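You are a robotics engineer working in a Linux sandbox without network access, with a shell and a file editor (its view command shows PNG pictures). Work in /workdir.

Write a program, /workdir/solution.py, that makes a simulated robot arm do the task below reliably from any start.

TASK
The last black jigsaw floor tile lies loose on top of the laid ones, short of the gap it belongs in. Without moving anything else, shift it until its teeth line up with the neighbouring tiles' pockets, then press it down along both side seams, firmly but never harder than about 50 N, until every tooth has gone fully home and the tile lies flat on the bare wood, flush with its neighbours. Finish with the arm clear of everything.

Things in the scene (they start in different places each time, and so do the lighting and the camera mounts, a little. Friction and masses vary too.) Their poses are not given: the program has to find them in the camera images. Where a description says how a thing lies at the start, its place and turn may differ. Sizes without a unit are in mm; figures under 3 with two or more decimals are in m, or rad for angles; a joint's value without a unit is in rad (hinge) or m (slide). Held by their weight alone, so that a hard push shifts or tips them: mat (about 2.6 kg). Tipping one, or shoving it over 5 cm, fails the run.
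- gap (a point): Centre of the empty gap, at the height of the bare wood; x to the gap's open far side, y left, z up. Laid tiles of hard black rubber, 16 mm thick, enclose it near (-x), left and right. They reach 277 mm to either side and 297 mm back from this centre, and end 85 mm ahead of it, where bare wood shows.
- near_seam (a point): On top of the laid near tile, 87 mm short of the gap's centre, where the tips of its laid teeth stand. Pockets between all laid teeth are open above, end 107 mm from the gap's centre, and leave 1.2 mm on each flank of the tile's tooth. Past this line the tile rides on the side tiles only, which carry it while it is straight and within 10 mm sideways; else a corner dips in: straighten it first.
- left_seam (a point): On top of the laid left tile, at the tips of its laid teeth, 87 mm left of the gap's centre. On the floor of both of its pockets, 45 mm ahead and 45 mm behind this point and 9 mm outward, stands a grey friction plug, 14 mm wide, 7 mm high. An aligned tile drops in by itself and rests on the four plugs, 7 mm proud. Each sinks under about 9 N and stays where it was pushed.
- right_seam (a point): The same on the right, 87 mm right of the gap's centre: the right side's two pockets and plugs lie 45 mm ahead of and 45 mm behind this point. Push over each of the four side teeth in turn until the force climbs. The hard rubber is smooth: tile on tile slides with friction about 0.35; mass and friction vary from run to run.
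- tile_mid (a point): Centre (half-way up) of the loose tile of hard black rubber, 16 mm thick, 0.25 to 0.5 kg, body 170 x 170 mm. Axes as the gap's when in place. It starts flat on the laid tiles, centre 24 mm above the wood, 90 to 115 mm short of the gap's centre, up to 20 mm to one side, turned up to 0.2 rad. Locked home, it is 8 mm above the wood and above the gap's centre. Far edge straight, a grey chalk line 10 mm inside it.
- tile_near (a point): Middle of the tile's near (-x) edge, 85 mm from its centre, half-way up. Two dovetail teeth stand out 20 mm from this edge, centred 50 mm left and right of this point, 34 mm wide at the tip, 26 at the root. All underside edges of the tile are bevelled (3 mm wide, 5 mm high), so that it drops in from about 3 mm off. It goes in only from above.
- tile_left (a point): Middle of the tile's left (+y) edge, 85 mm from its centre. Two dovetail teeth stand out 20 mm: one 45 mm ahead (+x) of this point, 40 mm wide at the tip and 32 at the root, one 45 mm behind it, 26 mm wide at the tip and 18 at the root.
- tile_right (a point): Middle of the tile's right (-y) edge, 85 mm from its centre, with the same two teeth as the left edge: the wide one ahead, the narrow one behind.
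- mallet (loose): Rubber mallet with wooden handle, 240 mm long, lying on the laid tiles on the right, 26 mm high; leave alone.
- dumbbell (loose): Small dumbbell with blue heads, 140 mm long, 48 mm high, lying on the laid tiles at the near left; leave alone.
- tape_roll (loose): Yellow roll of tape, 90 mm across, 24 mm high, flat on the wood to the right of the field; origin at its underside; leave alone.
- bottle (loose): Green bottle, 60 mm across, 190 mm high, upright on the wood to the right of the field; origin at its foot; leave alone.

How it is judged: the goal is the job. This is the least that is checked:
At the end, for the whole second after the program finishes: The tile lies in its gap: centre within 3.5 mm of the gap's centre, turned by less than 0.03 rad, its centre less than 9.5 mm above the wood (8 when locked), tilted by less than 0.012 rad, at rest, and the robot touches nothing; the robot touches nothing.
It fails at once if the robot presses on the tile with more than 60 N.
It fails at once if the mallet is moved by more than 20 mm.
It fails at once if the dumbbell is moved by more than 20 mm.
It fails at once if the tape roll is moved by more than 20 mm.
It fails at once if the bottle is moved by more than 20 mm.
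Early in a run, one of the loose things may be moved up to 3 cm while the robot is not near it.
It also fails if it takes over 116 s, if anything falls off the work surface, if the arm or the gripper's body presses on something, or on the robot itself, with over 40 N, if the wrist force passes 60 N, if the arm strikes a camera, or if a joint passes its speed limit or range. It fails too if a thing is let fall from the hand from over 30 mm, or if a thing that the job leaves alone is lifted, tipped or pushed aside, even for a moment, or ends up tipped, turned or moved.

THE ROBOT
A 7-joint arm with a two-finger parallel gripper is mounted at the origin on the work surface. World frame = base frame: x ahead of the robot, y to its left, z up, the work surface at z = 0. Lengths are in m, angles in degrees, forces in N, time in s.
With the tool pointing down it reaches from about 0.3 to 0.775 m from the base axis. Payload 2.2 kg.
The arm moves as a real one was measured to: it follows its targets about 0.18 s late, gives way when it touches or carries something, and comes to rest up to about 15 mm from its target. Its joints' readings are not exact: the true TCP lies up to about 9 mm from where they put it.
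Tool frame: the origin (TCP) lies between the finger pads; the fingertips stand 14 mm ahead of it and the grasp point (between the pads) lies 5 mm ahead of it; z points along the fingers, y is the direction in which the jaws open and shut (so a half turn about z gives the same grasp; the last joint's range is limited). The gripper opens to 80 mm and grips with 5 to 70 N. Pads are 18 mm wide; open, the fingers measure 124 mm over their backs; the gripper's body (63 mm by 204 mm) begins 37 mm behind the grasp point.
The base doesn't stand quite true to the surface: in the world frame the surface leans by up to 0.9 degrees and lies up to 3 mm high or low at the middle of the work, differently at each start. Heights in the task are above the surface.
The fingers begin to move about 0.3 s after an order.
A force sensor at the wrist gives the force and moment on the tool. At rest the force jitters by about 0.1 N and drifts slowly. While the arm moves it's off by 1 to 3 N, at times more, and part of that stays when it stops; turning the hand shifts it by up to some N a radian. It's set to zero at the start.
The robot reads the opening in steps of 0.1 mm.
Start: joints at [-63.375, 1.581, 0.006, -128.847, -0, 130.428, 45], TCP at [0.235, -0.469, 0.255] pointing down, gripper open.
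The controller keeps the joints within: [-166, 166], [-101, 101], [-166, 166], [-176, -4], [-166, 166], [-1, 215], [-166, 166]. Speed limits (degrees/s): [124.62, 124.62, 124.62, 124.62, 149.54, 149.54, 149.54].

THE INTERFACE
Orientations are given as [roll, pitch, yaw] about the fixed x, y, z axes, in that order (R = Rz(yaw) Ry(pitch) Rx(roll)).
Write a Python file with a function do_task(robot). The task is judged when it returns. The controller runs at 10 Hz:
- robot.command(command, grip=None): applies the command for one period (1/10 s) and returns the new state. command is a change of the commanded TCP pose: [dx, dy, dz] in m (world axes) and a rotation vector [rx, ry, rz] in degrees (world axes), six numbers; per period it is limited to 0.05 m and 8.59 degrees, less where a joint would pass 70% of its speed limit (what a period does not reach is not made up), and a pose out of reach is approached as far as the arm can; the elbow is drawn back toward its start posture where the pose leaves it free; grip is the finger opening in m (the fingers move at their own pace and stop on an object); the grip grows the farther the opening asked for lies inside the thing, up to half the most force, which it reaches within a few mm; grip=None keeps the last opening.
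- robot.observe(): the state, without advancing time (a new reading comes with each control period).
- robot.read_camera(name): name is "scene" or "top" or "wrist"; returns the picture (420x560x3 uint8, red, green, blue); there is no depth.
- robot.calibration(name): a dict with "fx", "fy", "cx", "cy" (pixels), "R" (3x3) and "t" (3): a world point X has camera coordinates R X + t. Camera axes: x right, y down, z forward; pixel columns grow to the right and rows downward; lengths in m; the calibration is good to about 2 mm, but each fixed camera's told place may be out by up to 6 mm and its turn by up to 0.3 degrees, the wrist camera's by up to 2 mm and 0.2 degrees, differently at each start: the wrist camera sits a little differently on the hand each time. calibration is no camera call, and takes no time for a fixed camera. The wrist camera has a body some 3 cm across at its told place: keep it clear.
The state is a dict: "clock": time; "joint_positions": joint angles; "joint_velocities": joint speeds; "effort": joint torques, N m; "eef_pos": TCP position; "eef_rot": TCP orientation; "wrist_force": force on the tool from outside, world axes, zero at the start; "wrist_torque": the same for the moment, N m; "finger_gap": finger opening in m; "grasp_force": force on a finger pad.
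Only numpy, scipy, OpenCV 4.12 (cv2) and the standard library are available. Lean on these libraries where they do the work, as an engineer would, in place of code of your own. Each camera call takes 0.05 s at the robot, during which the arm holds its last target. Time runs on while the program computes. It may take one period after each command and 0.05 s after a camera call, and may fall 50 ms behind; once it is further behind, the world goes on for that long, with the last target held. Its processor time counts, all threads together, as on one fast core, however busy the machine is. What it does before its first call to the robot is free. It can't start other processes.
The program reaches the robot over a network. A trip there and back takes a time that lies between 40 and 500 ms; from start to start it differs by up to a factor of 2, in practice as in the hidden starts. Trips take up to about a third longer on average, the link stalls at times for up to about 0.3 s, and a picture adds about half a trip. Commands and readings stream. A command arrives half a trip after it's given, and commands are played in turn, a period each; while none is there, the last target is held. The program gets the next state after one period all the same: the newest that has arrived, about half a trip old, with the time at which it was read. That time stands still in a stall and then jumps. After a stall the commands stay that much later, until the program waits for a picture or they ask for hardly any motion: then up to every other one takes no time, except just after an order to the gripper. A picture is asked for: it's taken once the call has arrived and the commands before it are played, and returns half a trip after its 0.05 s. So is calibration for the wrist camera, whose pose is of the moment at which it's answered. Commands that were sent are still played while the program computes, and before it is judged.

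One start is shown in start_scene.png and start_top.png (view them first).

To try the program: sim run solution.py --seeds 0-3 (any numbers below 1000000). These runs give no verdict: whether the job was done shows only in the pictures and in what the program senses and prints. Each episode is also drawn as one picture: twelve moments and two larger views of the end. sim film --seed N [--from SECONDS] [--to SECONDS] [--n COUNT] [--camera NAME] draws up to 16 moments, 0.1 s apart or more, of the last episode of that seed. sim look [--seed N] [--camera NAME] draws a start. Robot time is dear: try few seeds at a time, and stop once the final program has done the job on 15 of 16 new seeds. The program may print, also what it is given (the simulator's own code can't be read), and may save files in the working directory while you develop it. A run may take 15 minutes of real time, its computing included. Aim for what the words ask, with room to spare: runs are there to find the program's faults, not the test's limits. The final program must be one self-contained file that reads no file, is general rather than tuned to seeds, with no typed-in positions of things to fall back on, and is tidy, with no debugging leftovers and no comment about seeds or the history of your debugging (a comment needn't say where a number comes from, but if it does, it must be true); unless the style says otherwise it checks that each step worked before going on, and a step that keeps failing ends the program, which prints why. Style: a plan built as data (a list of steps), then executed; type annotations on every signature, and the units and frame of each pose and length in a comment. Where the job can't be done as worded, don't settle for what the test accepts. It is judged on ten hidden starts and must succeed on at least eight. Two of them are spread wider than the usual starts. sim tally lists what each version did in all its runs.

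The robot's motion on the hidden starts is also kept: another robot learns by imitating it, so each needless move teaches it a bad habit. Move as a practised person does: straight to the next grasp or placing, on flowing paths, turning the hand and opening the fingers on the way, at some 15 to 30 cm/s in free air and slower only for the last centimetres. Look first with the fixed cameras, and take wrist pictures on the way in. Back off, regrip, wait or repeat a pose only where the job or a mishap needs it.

View /workdir/start_scene.png

View /workdir/start_top.png

```bash
cd /workdir; ls -la; sim --help; sim run --help; sim look --help; sim film --help; nproc; python3 -V
```

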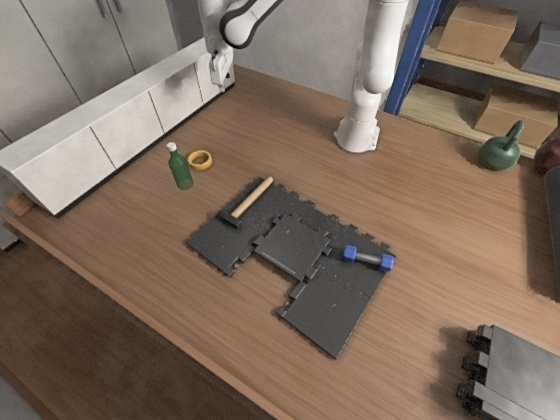

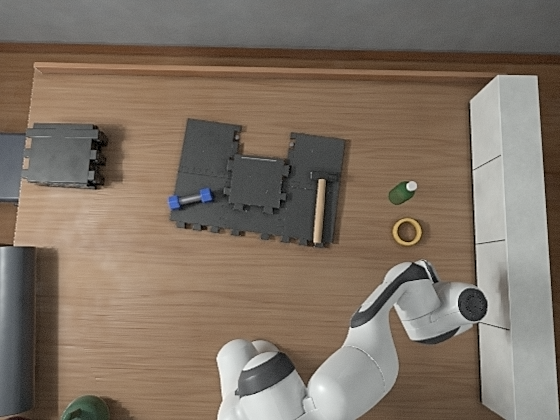

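```text
total 664
drwxr-xr-x  3 agent agent   4096 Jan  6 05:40 .
drwxr-xr-x 23 root  root    4096 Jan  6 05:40 ..
drwxr-xr-x  2 agent agent   4096 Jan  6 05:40 pics
-rw-r--r--  1 agent agent 333286 Jan  1  1970 start_scene.png
-rw-r--r--  1 agent agent 328303 Jan  1  1970 start_top.png
usage: sim [-h] {run,look,film,tally} ...

positional arguments:
  {run,look,film,tally}

options:
  -h, --help            show this help message and exit
usage: sim run [-h] [--seeds SEEDS] [--film] program

positional arguments:
  program

options:
  -h, --help     show this help message and exit
  --seeds SEEDS
  --film
usage: sim look [-h] [--seed SEED] [--camera CAMERA]

options:
  -h, --help       show this help message and exit
  --seed SEED
  --camera CAMERA
usage: sim film [-h] [--seed SEED] [--from START] [--to STOP] [--n N]
                [--camera CAMERA]

options:
  -h, --help       show this help message and exit
  --seed SEED
  --from START
  --to STOP
  --n N
  --camera CAMERA
4
Python 3.13.15
```

```bash
cd /workdir; ls pics; python3 -c "
import cv2
a=cv2.imread('start_top.png')[100:260,150:360];b=cv2.imread('start_scene.png')[165:365,175:405]
cv2.imwrite('/tmp/a.png',cv2.resize(a,None,fx=6,fy=6,interpolation=cv2.INTER_CUBIC));cv2.imwrite('/tmp/b.png',cv2.resize(b,None,fx=5,fy=5,interpolation=cv2.INTER_CUBIC))"
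sim look --seed 1 --camera wrist; sim look --seed 1; sim tally; python3 -c "import matplotlib"
```

View /tmp/a.png

View /tmp/b.png

```text
picture: /workdir/pics/look_1.png
picture: /workdir/pics/look_2.png
no runs yet
Traceback (most recent call last):
  File "<string>", line 1, in <module>
    import matplotlib
ModuleNotFoundError: No module named 'matplotlib'
```

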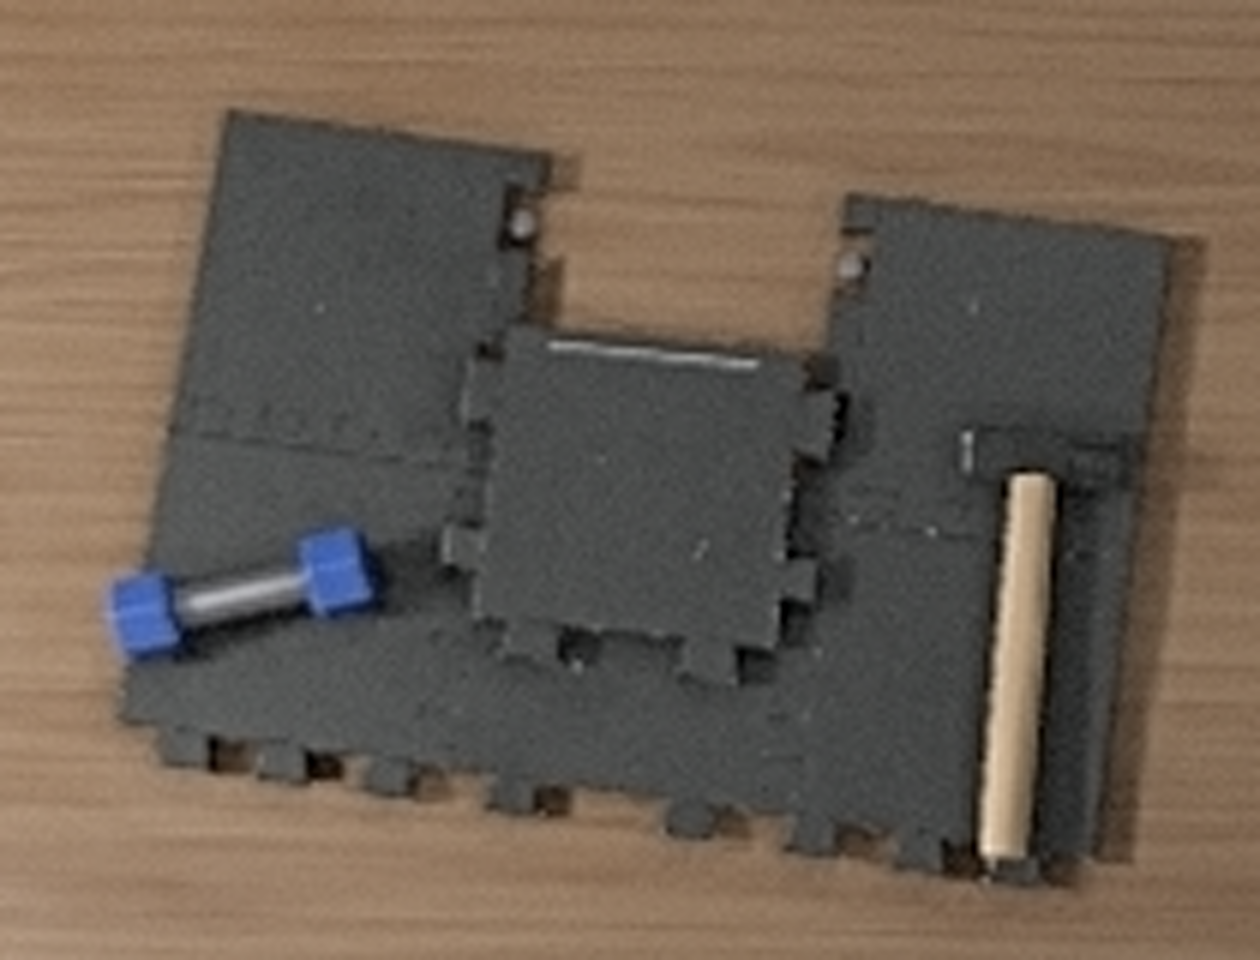

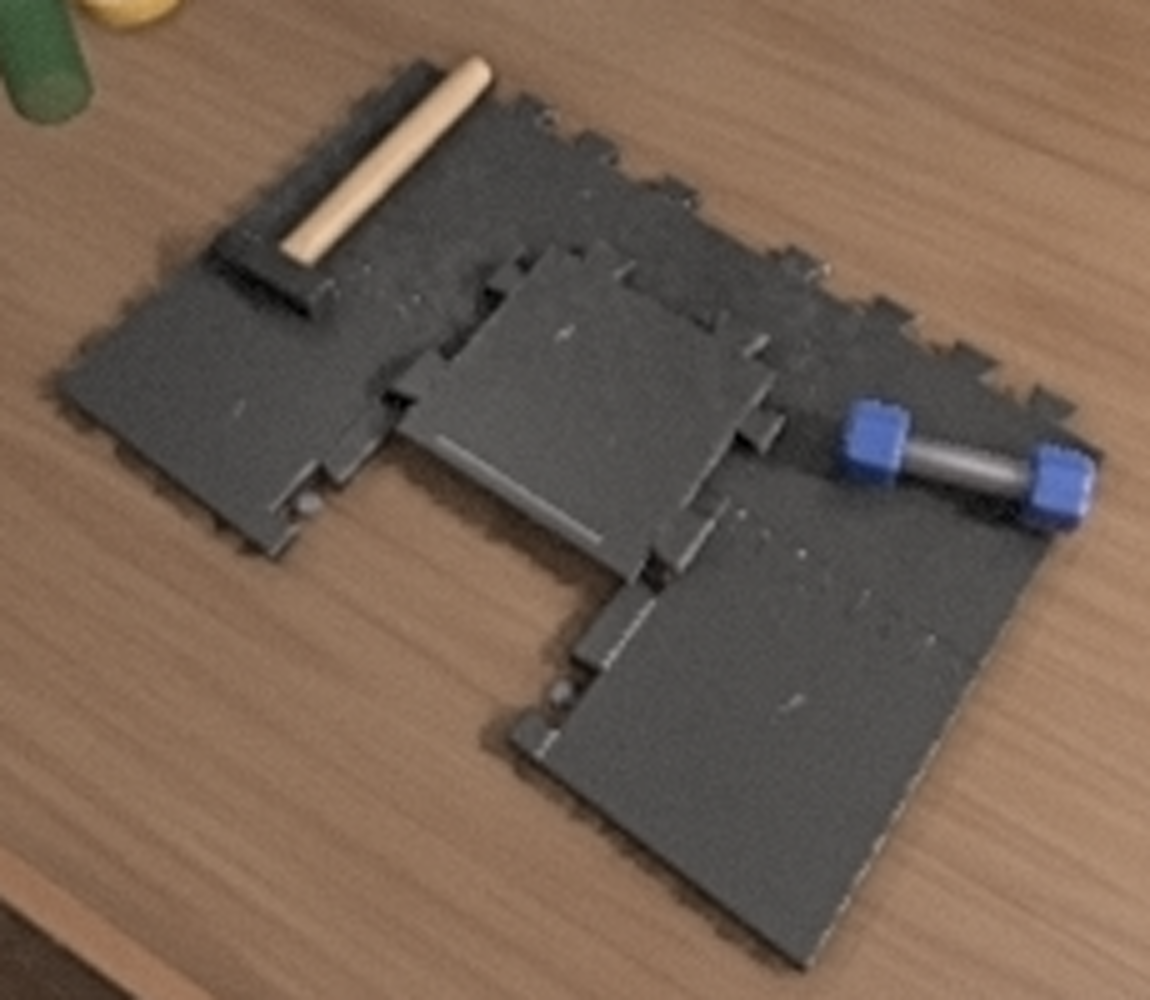

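View /workdir/pics/look_1.png

View /workdir/pics/look_2.png

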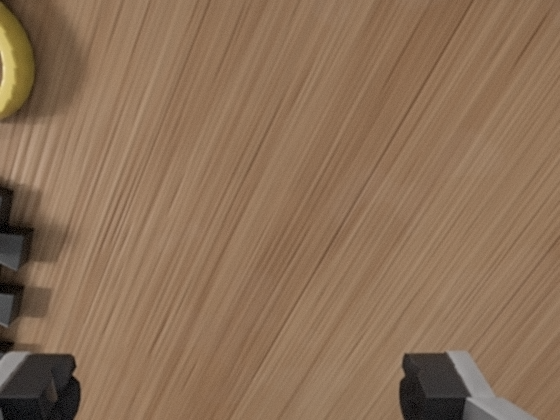

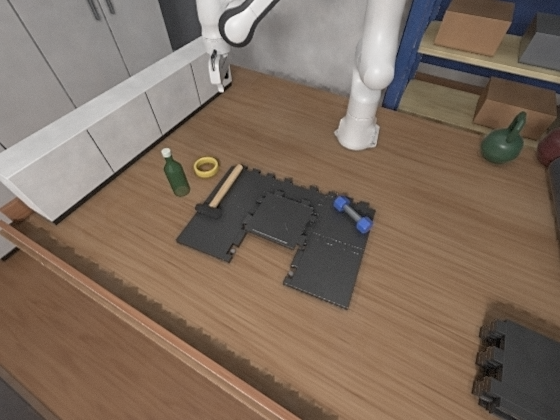

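```bash
cd /workdir; mkdir -p data dev; cat > dev/dump.py <<'E'
import pickle, os, numpy as np
def do_task(robot):
    s=robot.observe(); d={'s':s}
    for c in ('top','scene','wrist'):
        d[c]=(robot.read_camera(c),robot.calibration(c))
        print(c,robot.observe()['clock'])
    n=len([f for f in os.listdir('/workdir/data') if f.startswith('start')])
    pickle.dump(d,open(f'/workdir/data/start_{os.getpid()}_{int(d["top"][0].sum())}.pkl','wb'))
    np.set_printoptions(precision=4,suppress=True)
    print(int(d["top"][0].sum()),s)
    for c in ('top','scene','wrist'):
        k=d[c][1]; R=np.array(k['R']); print(c,k['fx'],k['fy'],k['cx'],k['cy'],-R.T@k['t'],R.ravel())
E
time sim run dev/dump.py --seeds 0-7; ls data pics
```

```text
seed 0: ran (2.89 s)
  peaks (forces smoothed over 0.04 s; joint_speed as a share of its limit): {'wrist_N': 0.1, 'joint_speed': 0.0}
  printed:
    top 0.2667
    scene 0.7167
    wrist 1.4417
    77504495 {'clock': 0.0, 'joint_positions': array([ -63.3712,    1.5031,    0.0063, -128.8175,    0.    ,  130.4229,
             45.0004]), 'joint_velocities': array([-0.0832, -0.0562, -0.0802,  0.0409,  0.0455,  0.0819, -0.0141]), 'effort': array([ -0.1235, -28.7297,  -0.0749,  20.7214,   0.4763,   2.2279,
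             0.2006]), 'eef_pos': array([ 0.2355, -0.4695,  0.2557]), 'eef_rot': array([-179.9998,   -0.1023,  -63.3654]), 'wrist_force': array([0., 0., 0.]), 'wrist_torque': array([-0.002 , -0.0013, -0.003 ]), 'grasp_force': 0.0, 'finger_gap': 0.080464}
    top 428.4917053275869 428.4917053275869 285.16856285731757 207.76811295398028 [ 0.3094 -0.1013  1.4456] [-0.0073 -0.9999 -0.0072 -0.9899  0.0083 -0.1412  0.1413  0.0061 -0.99  ]
    scene 291.8130491381783 291.8130491381783 284.23818530020736 206.83982809295287 [1.0165 0.2289 0.8372] [-0.522   0.8528  0.0149  0.6736  0.4229 -0.6062 -0.5232 -0.3064 -0.7952]
    wrist 455.94364133376297 455.94364133376297 274.48298549191907 211.22701705064162 [ 0.2642 -0.542   0.3346] [-0.8939 -0.4482  0.002  -0.4188  0.8369  0.3525 -0.1596  0.3143 -0.9358]
seed 1: ran (3.28 s)
  peaks (forces smoothed over 0.04 s; joint_speed as a share of its limit): {'wrist_N': 0.1, 'joint_speed': 0.0}
  printed:
    top 0.375
    scene 0.8333
    wrist 1.8333
    74657618 {'clock': 0.0, 'joint_positions': array([ -63.3747,    1.5031,    0.0058, -128.8178,    0.0001,  130.4233,
             45.    ]), 'joint_velocities': array([-0.0661,  0.0039,  0.1074,  0.0607,  0.0325,  0.0479,  0.0611]), 'effort': array([  0.3319, -28.7793,   0.3682,  20.7034,   0.4785,   2.2256,
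             0.1993]), 'eef_pos': array([ 0.2355, -0.4696,  0.2557]), 'eef_rot': array([-179.9998,   -0.1025,  -63.3691]), 'wrist_force': array([0., 0., 0.]), 'wrist_torque': array([ 0.003 , -0.0068,  0.002 ]), 'grasp_force': 0.0, 'finger_gap': 0.080464}
    top 428.4917053275869 428.4917053275869 285.16856285731757 207.76811295398028 [ 0.3088 -0.0777  1.4671] [-0.0204 -0.9998 -0.0023 -0.9906  0.0205 -0.1352  0.1352 -0.0005 -0.9908]
    scene 291.8130491381783 291.8130491381783 284.23818530020736 206.83982809295287 [1.0293 0.2128 0.7883] [-0.4817  0.8763  0.0104  0.6803  0.3814 -0.6258 -0.5524 -0.2943 -0.7799]
    wrist 455.94364133376297 455.94364133376297 274.48298549191907 211.22701705064162 [ 0.2641 -0.5421  0.3346] [-0.894  -0.4481  0.002  -0.4187  0.8369  0.3525 -0.1596  0.3143 -0.9358]
seed 2: ran (3.27 s)
  peaks (forces smoothed over 0.04 s; joint_speed as a share of its limit): {'wrist_N': 0.09, 'joint_speed': 0.0}
  printed:
    top 0.3667
    scene 0.9
    wrist 1.8
    79214412 {'clock': 0.0, 'joint_positions': array([ -63.3696,    1.5033,    0.0063, -128.8174,   -0.0002,  130.4235,
             45.0002]), 'joint_velocities': array([ 0.0421,  0.0321,  0.0365,  0.0026,  0.0506,  0.0072, -0.0079]), 'effort': array([ -0.2312, -28.7165,  -0.1884,  20.7265,   0.4804,   2.2297,
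             0.1906]), 'eef_pos': array([ 0.2355, -0.4695,  0.2557]), 'eef_rot': array([-180.    ,   -0.1028,  -63.3634]), 'wrist_force': array([0., 0., 0.]), 'wrist_torque': array([ 0.0007,  0.0039, -0.0021]), 'grasp_force': 0.0, 'finger_gap': 0.080464}
    top 428.4917053275869 428.4917053275869 285.16856285731757 207.76811295398028 [ 0.298  -0.0778  1.4706] [ 0.012  -0.9999  0.012  -0.989  -0.0137 -0.1474  0.1475 -0.0101 -0.989 ]
    scene 291.8130491381783 291.8130491381783 284.23818530020736 206.83982809295287 [1.0328 0.2349 0.821 ] [-0.5197  0.8543 -0.0067  0.6745  0.4055 -0.6169 -0.5244 -0.3251 -0.787 ]
    wrist 455.94364133376297 455.94364133376297 274.48298549191907 211.22701705064162 [ 0.2642 -0.542   0.3346] [-0.8939 -0.4482  0.002  -0.4188  0.8369  0.3525 -0.1596  0.3143 -0.9358]
seed 3: ran (2.73 s)
  peaks (forces smoothed over 0.04 s; joint_speed as a share of its limit): {'wrist_N': 0.12, 'joint_speed': 0.0}
  printed:
    top 0.275
    scene 0.7167
    wrist 1.3167
    79261675 {'clock': 0.0, 'joint_positions': array([ -63.3665,    1.5029,    0.0065, -128.8176,    0.0003,  130.4231,
             45.0002]), 'joint_velocities': array([ 0.0022, -0.001 ,  0.0025, -0.0539, -0.0001, -0.0438,  0.0134]), 'effort': array([ -0.4614, -28.9515,  -0.4157,  20.601 ,   0.4785,   2.2164,
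             0.2043]), 'eef_pos': array([ 0.2355, -0.4695,  0.2557]), 'eef_rot': array([-179.9996,   -0.1026,  -63.3604]), 'wrist_force': array([0., 0., 0.]), 'wrist_torque': array([-0.002 , -0.0027, -0.0042]), 'grasp_force': 0.0, 'finger_gap': 0.080464}
    top 428.4917053275869 428.4917053275869 285.16856285731757 207.76811295398028 [ 0.2941 -0.0848  1.465 ] [ 0.0234 -0.9997 -0.0088 -0.9905 -0.022  -0.1356  0.1353  0.0119 -0.9907]
    scene 291.8130491381783 291.8130491381783 284.23818530020736 206.83982809295287 [1.0226 0.223  0.8259] [-0.5097  0.8603 -0.0096  0.6888  0.4013 -0.6038 -0.5156 -0.3144 -0.7971]
    wrist 455.94364133376297 455.94364133376297 274.48298549191907 211.22701705064162 [ 0.2642 -0.542   0.3346] [-0.8939 -0.4482  0.002  -0.4189  0.8369  0.3525 -0.1596  0.3142 -0.9358]
seed 4: ran (3.05 s)
  peaks (forces smoothed over 0.04 s; joint_speed as a share of its limit): {'wrist_N': 0.08, 'joint_speed': 0.0}
  printed:
    top 0.3667
    scene 0.8333
    wrist 1.625
    77399611 {'clock': 0.0, 'joint_positions': array([ -63.3743,    1.503 ,    0.0058, -128.8175,    0.0001,  130.4232,
             44.9998]), 'joint_velocities': array([-0.0239, -0.0514, -0.0333,  0.0221,  0.0336,  0.0247,  0.007 ]), 'effort': array([  0.2652, -28.8685,   0.2887,  20.6602,   0.4675,   2.2298,
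             0.187 ]), 'eef_pos': array([ 0.2355, -0.4696,  0.2557]), 'eef_rot': array([-179.9998,   -0.1027,  -63.3684]), 'wrist_force': array([0., 0., 0.]), 'wrist_torque': array([ 0.0078, -0.0056,  0.0084]), 'grasp_force': 0.0, 'finger_gap': 0.080464}
    top 428.4917053275869 428.4917053275869 285.16856285731757 207.76811295398028 [ 0.3061 -0.0874  1.4705] [ 0.0131 -0.9999 -0.0105 -0.9897 -0.0114 -0.1429  0.1427  0.0123 -0.9897]
    scene 291.8130491381783 291.8130491381783 284.23818530020736 206.83982809295287 [1.0387 0.2537 0.8165] [-0.491   0.8712 -0.0035  0.6688  0.3744 -0.6423 -0.5582 -0.3177 -0.7665]
    wrist 455.94364133376297 455.94364133376297 274.48298549191907 211.22701705064162 [ 0.2641 -0.5421  0.3346] [-0.894  -0.4481  0.002  -0.4187  0.8369  0.3525 -0.1596  0.3143 -0.9358]
seed 5: ran (3.09 s)
  peaks (forces smoothed over 0.04 s; joint_speed as a share of its limit): {'wrist_N': 0.1, 'joint_speed': 0.0}
  printed:
    top 0.4417
    scene 0.925
    wrist 1.6417
    78079019 {'clock': 0.0, 'joint_positions': array([ -63.3703,    1.5033,    0.0061, -128.8177,    0.0001,  130.423 ,
             44.9998]), 'joint_velocities': array([-0.0452, -0.1267,  0.0181, -0.0134,  0.0458, -0.0451, -0.0466]), 'effort': array([ -0.1821, -28.6481,  -0.1376,  20.7499,   0.4749,   2.2334,
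             0.2046]), 'eef_pos': array([ 0.2355, -0.4695,  0.2557]), 'eef_rot': array([-179.9997,   -0.1021,  -63.364 ]), 'wrist_force': array([0., 0., 0.]), 'wrist_torque': array([-0.0007,  0.0018,  0.0028]), 'grasp_force': 0.0, 'finger_gap': 0.080464}
    top 428.4917053275869 428.4917053275869 285.16856285731757 207.76811295398028 [ 0.3028 -0.0865  1.4537] [-0.0161 -0.9999  0.0002 -0.9904  0.0159 -0.137   0.137  -0.0024 -0.9906]
    scene 291.8130491381783 291.8130491381783 284.23818530020736 206.83982809295287 [1.0229 0.2124 0.8222] [-0.5383  0.8424  0.0242  0.6611  0.4399 -0.6079 -0.5227 -0.3112 -0.7937]
    wrist 455.94364133376297 455.94364133376297 274.48298549191907 211.22701705064162 [ 0.2642 -0.542   0.3346] [-0.8939 -0.4482  0.002  -0.4188  0.8369  0.3525 -0.1596  0.3143 -0.9358]
seed 6: ran (2.99 s)
  peaks (forces smoothed over 0.04 s; joint_speed as a share of its limit): {'wrist_N': 0.07, 'joint_speed': 0.0}
  printed:
    top 0.3
    scene 0.7333
    wrist 1.5667
    81114870 {'clock': 0.0, 'joint_positions': array([ -63.3743,    1.503 ,    0.0058, -128.8177,   -0.0002,  130.4235,
             45.0001]), 'joint_velocities': array([ 0.0055, -0.0523, -0.0122,  0.0566,  0.0249,  0.0389,  0.0161]), 'effort': array([  0.2468, -28.73  ,   0.2722,  20.7181,   0.464 ,   2.2318,
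             0.1927]), 'eef_pos': array([ 0.2355, -0.4696,  0.2557]), 'eef_rot': array([180.    ,  -0.1029, -63.3686]), 'wrist_force': array([0., 0., 0.]), 'wrist_torque': array([0.0034, 0.0012, 0.0016]), 'grasp_force': 0.0, 'finger_gap': 0.080464}
    top 428.4917053275869 428.4917053275869 285.16856285731757 207.76811295398028 [ 0.3449 -0.0975  1.4609] [ 0.0104 -0.9999 -0.0012 -0.993  -0.0102 -0.118   0.118   0.0025 -0.993 ]
    scene 291.8130491381783 291.8130491381783 284.23818530020736 206.83982809295287 [1.027  0.2262 0.8227] [-0.4992  0.8664  0.0098  0.6816  0.3997 -0.6129 -0.535  -0.2993 -0.7901]
    wrist 455.94364133376297 455.94364133376297 274.48298549191907 211.22701705064162 [ 0.2641 -0.5421  0.3346] [-0.894  -0.4481  0.002  -0.4187  0.8369  0.3525 -0.1596  0.3143 -0.9358]
seed 7: ran (3.3 s)
  peaks (forces smoothed over 0.04 s; joint_speed as a share of its limit): {'wrist_N': 0.13, 'joint_speed': 0.0}
  printed:
    top 0.375
    scene 0.9333
    wrist 1.85
    77442155 {'clock': 0.0, 'joint_positions': array([ -63.368 ,    1.5033,    0.0064, -128.8178,    0.0001,  130.4231,
             45.0001]), 'joint_velocities': array([-0.002 , -0.0385,  0.0678, -0.0351,  0.0294,  0.0361, -0.0184]), 'effort': array([ -0.3552, -28.7305,  -0.3329,  20.7321,   0.4766,   2.2183,
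             0.2023]), 'eef_pos': array([ 0.2355, -0.4695,  0.2557]), 'eef_rot': array([-179.9998,   -0.1019,  -63.3618]), 'wrist_force': array([0., 0., 0.]), 'wrist_torque': array([-0.0042,  0.0028,  0.0076]), 'grasp_force': 0.0, 'finger_gap': 0.080464}
    top 428.4917053275869 428.4917053275869 285.16856285731757 207.76811295398028 [ 0.2796 -0.1054  1.4471] [ 0.0288 -0.9994 -0.0216 -0.9867 -0.025  -0.1607  0.1601  0.0259 -0.9868]
    scene 291.8130491381783 291.8130491381783 284.23818530020736 206.83982809295287 [1.003  0.2107 0.8027] [-0.5053  0.8629 -0.0083  0.6867  0.3963 -0.6095 -0.5226 -0.3137 -0.7928]
    wrist 455.94364133376297 455.94364133376297 274.48298549191907 211.22701705064162 [ 0.2642 -0.542   0.3346] [-0.8939 -0.4482  0.002  -0.4188  0.8369  0.3525 -0.1596  0.3143 -0.9358]
8 run
data:
start_1001_74657618.pkl
start_1003_79214412.pkl
start_1004_79261675.pkl
start_1532_77399611.pkl
start_1535_78079019.pkl
start_1538_81114870.pkl
start_1541_77442155.pkl
start_999_77504495.pkl

pics:
look_1.png
look_2.png

real	0m8.307s
user	0m0.025s
sys	0m0.000s
```

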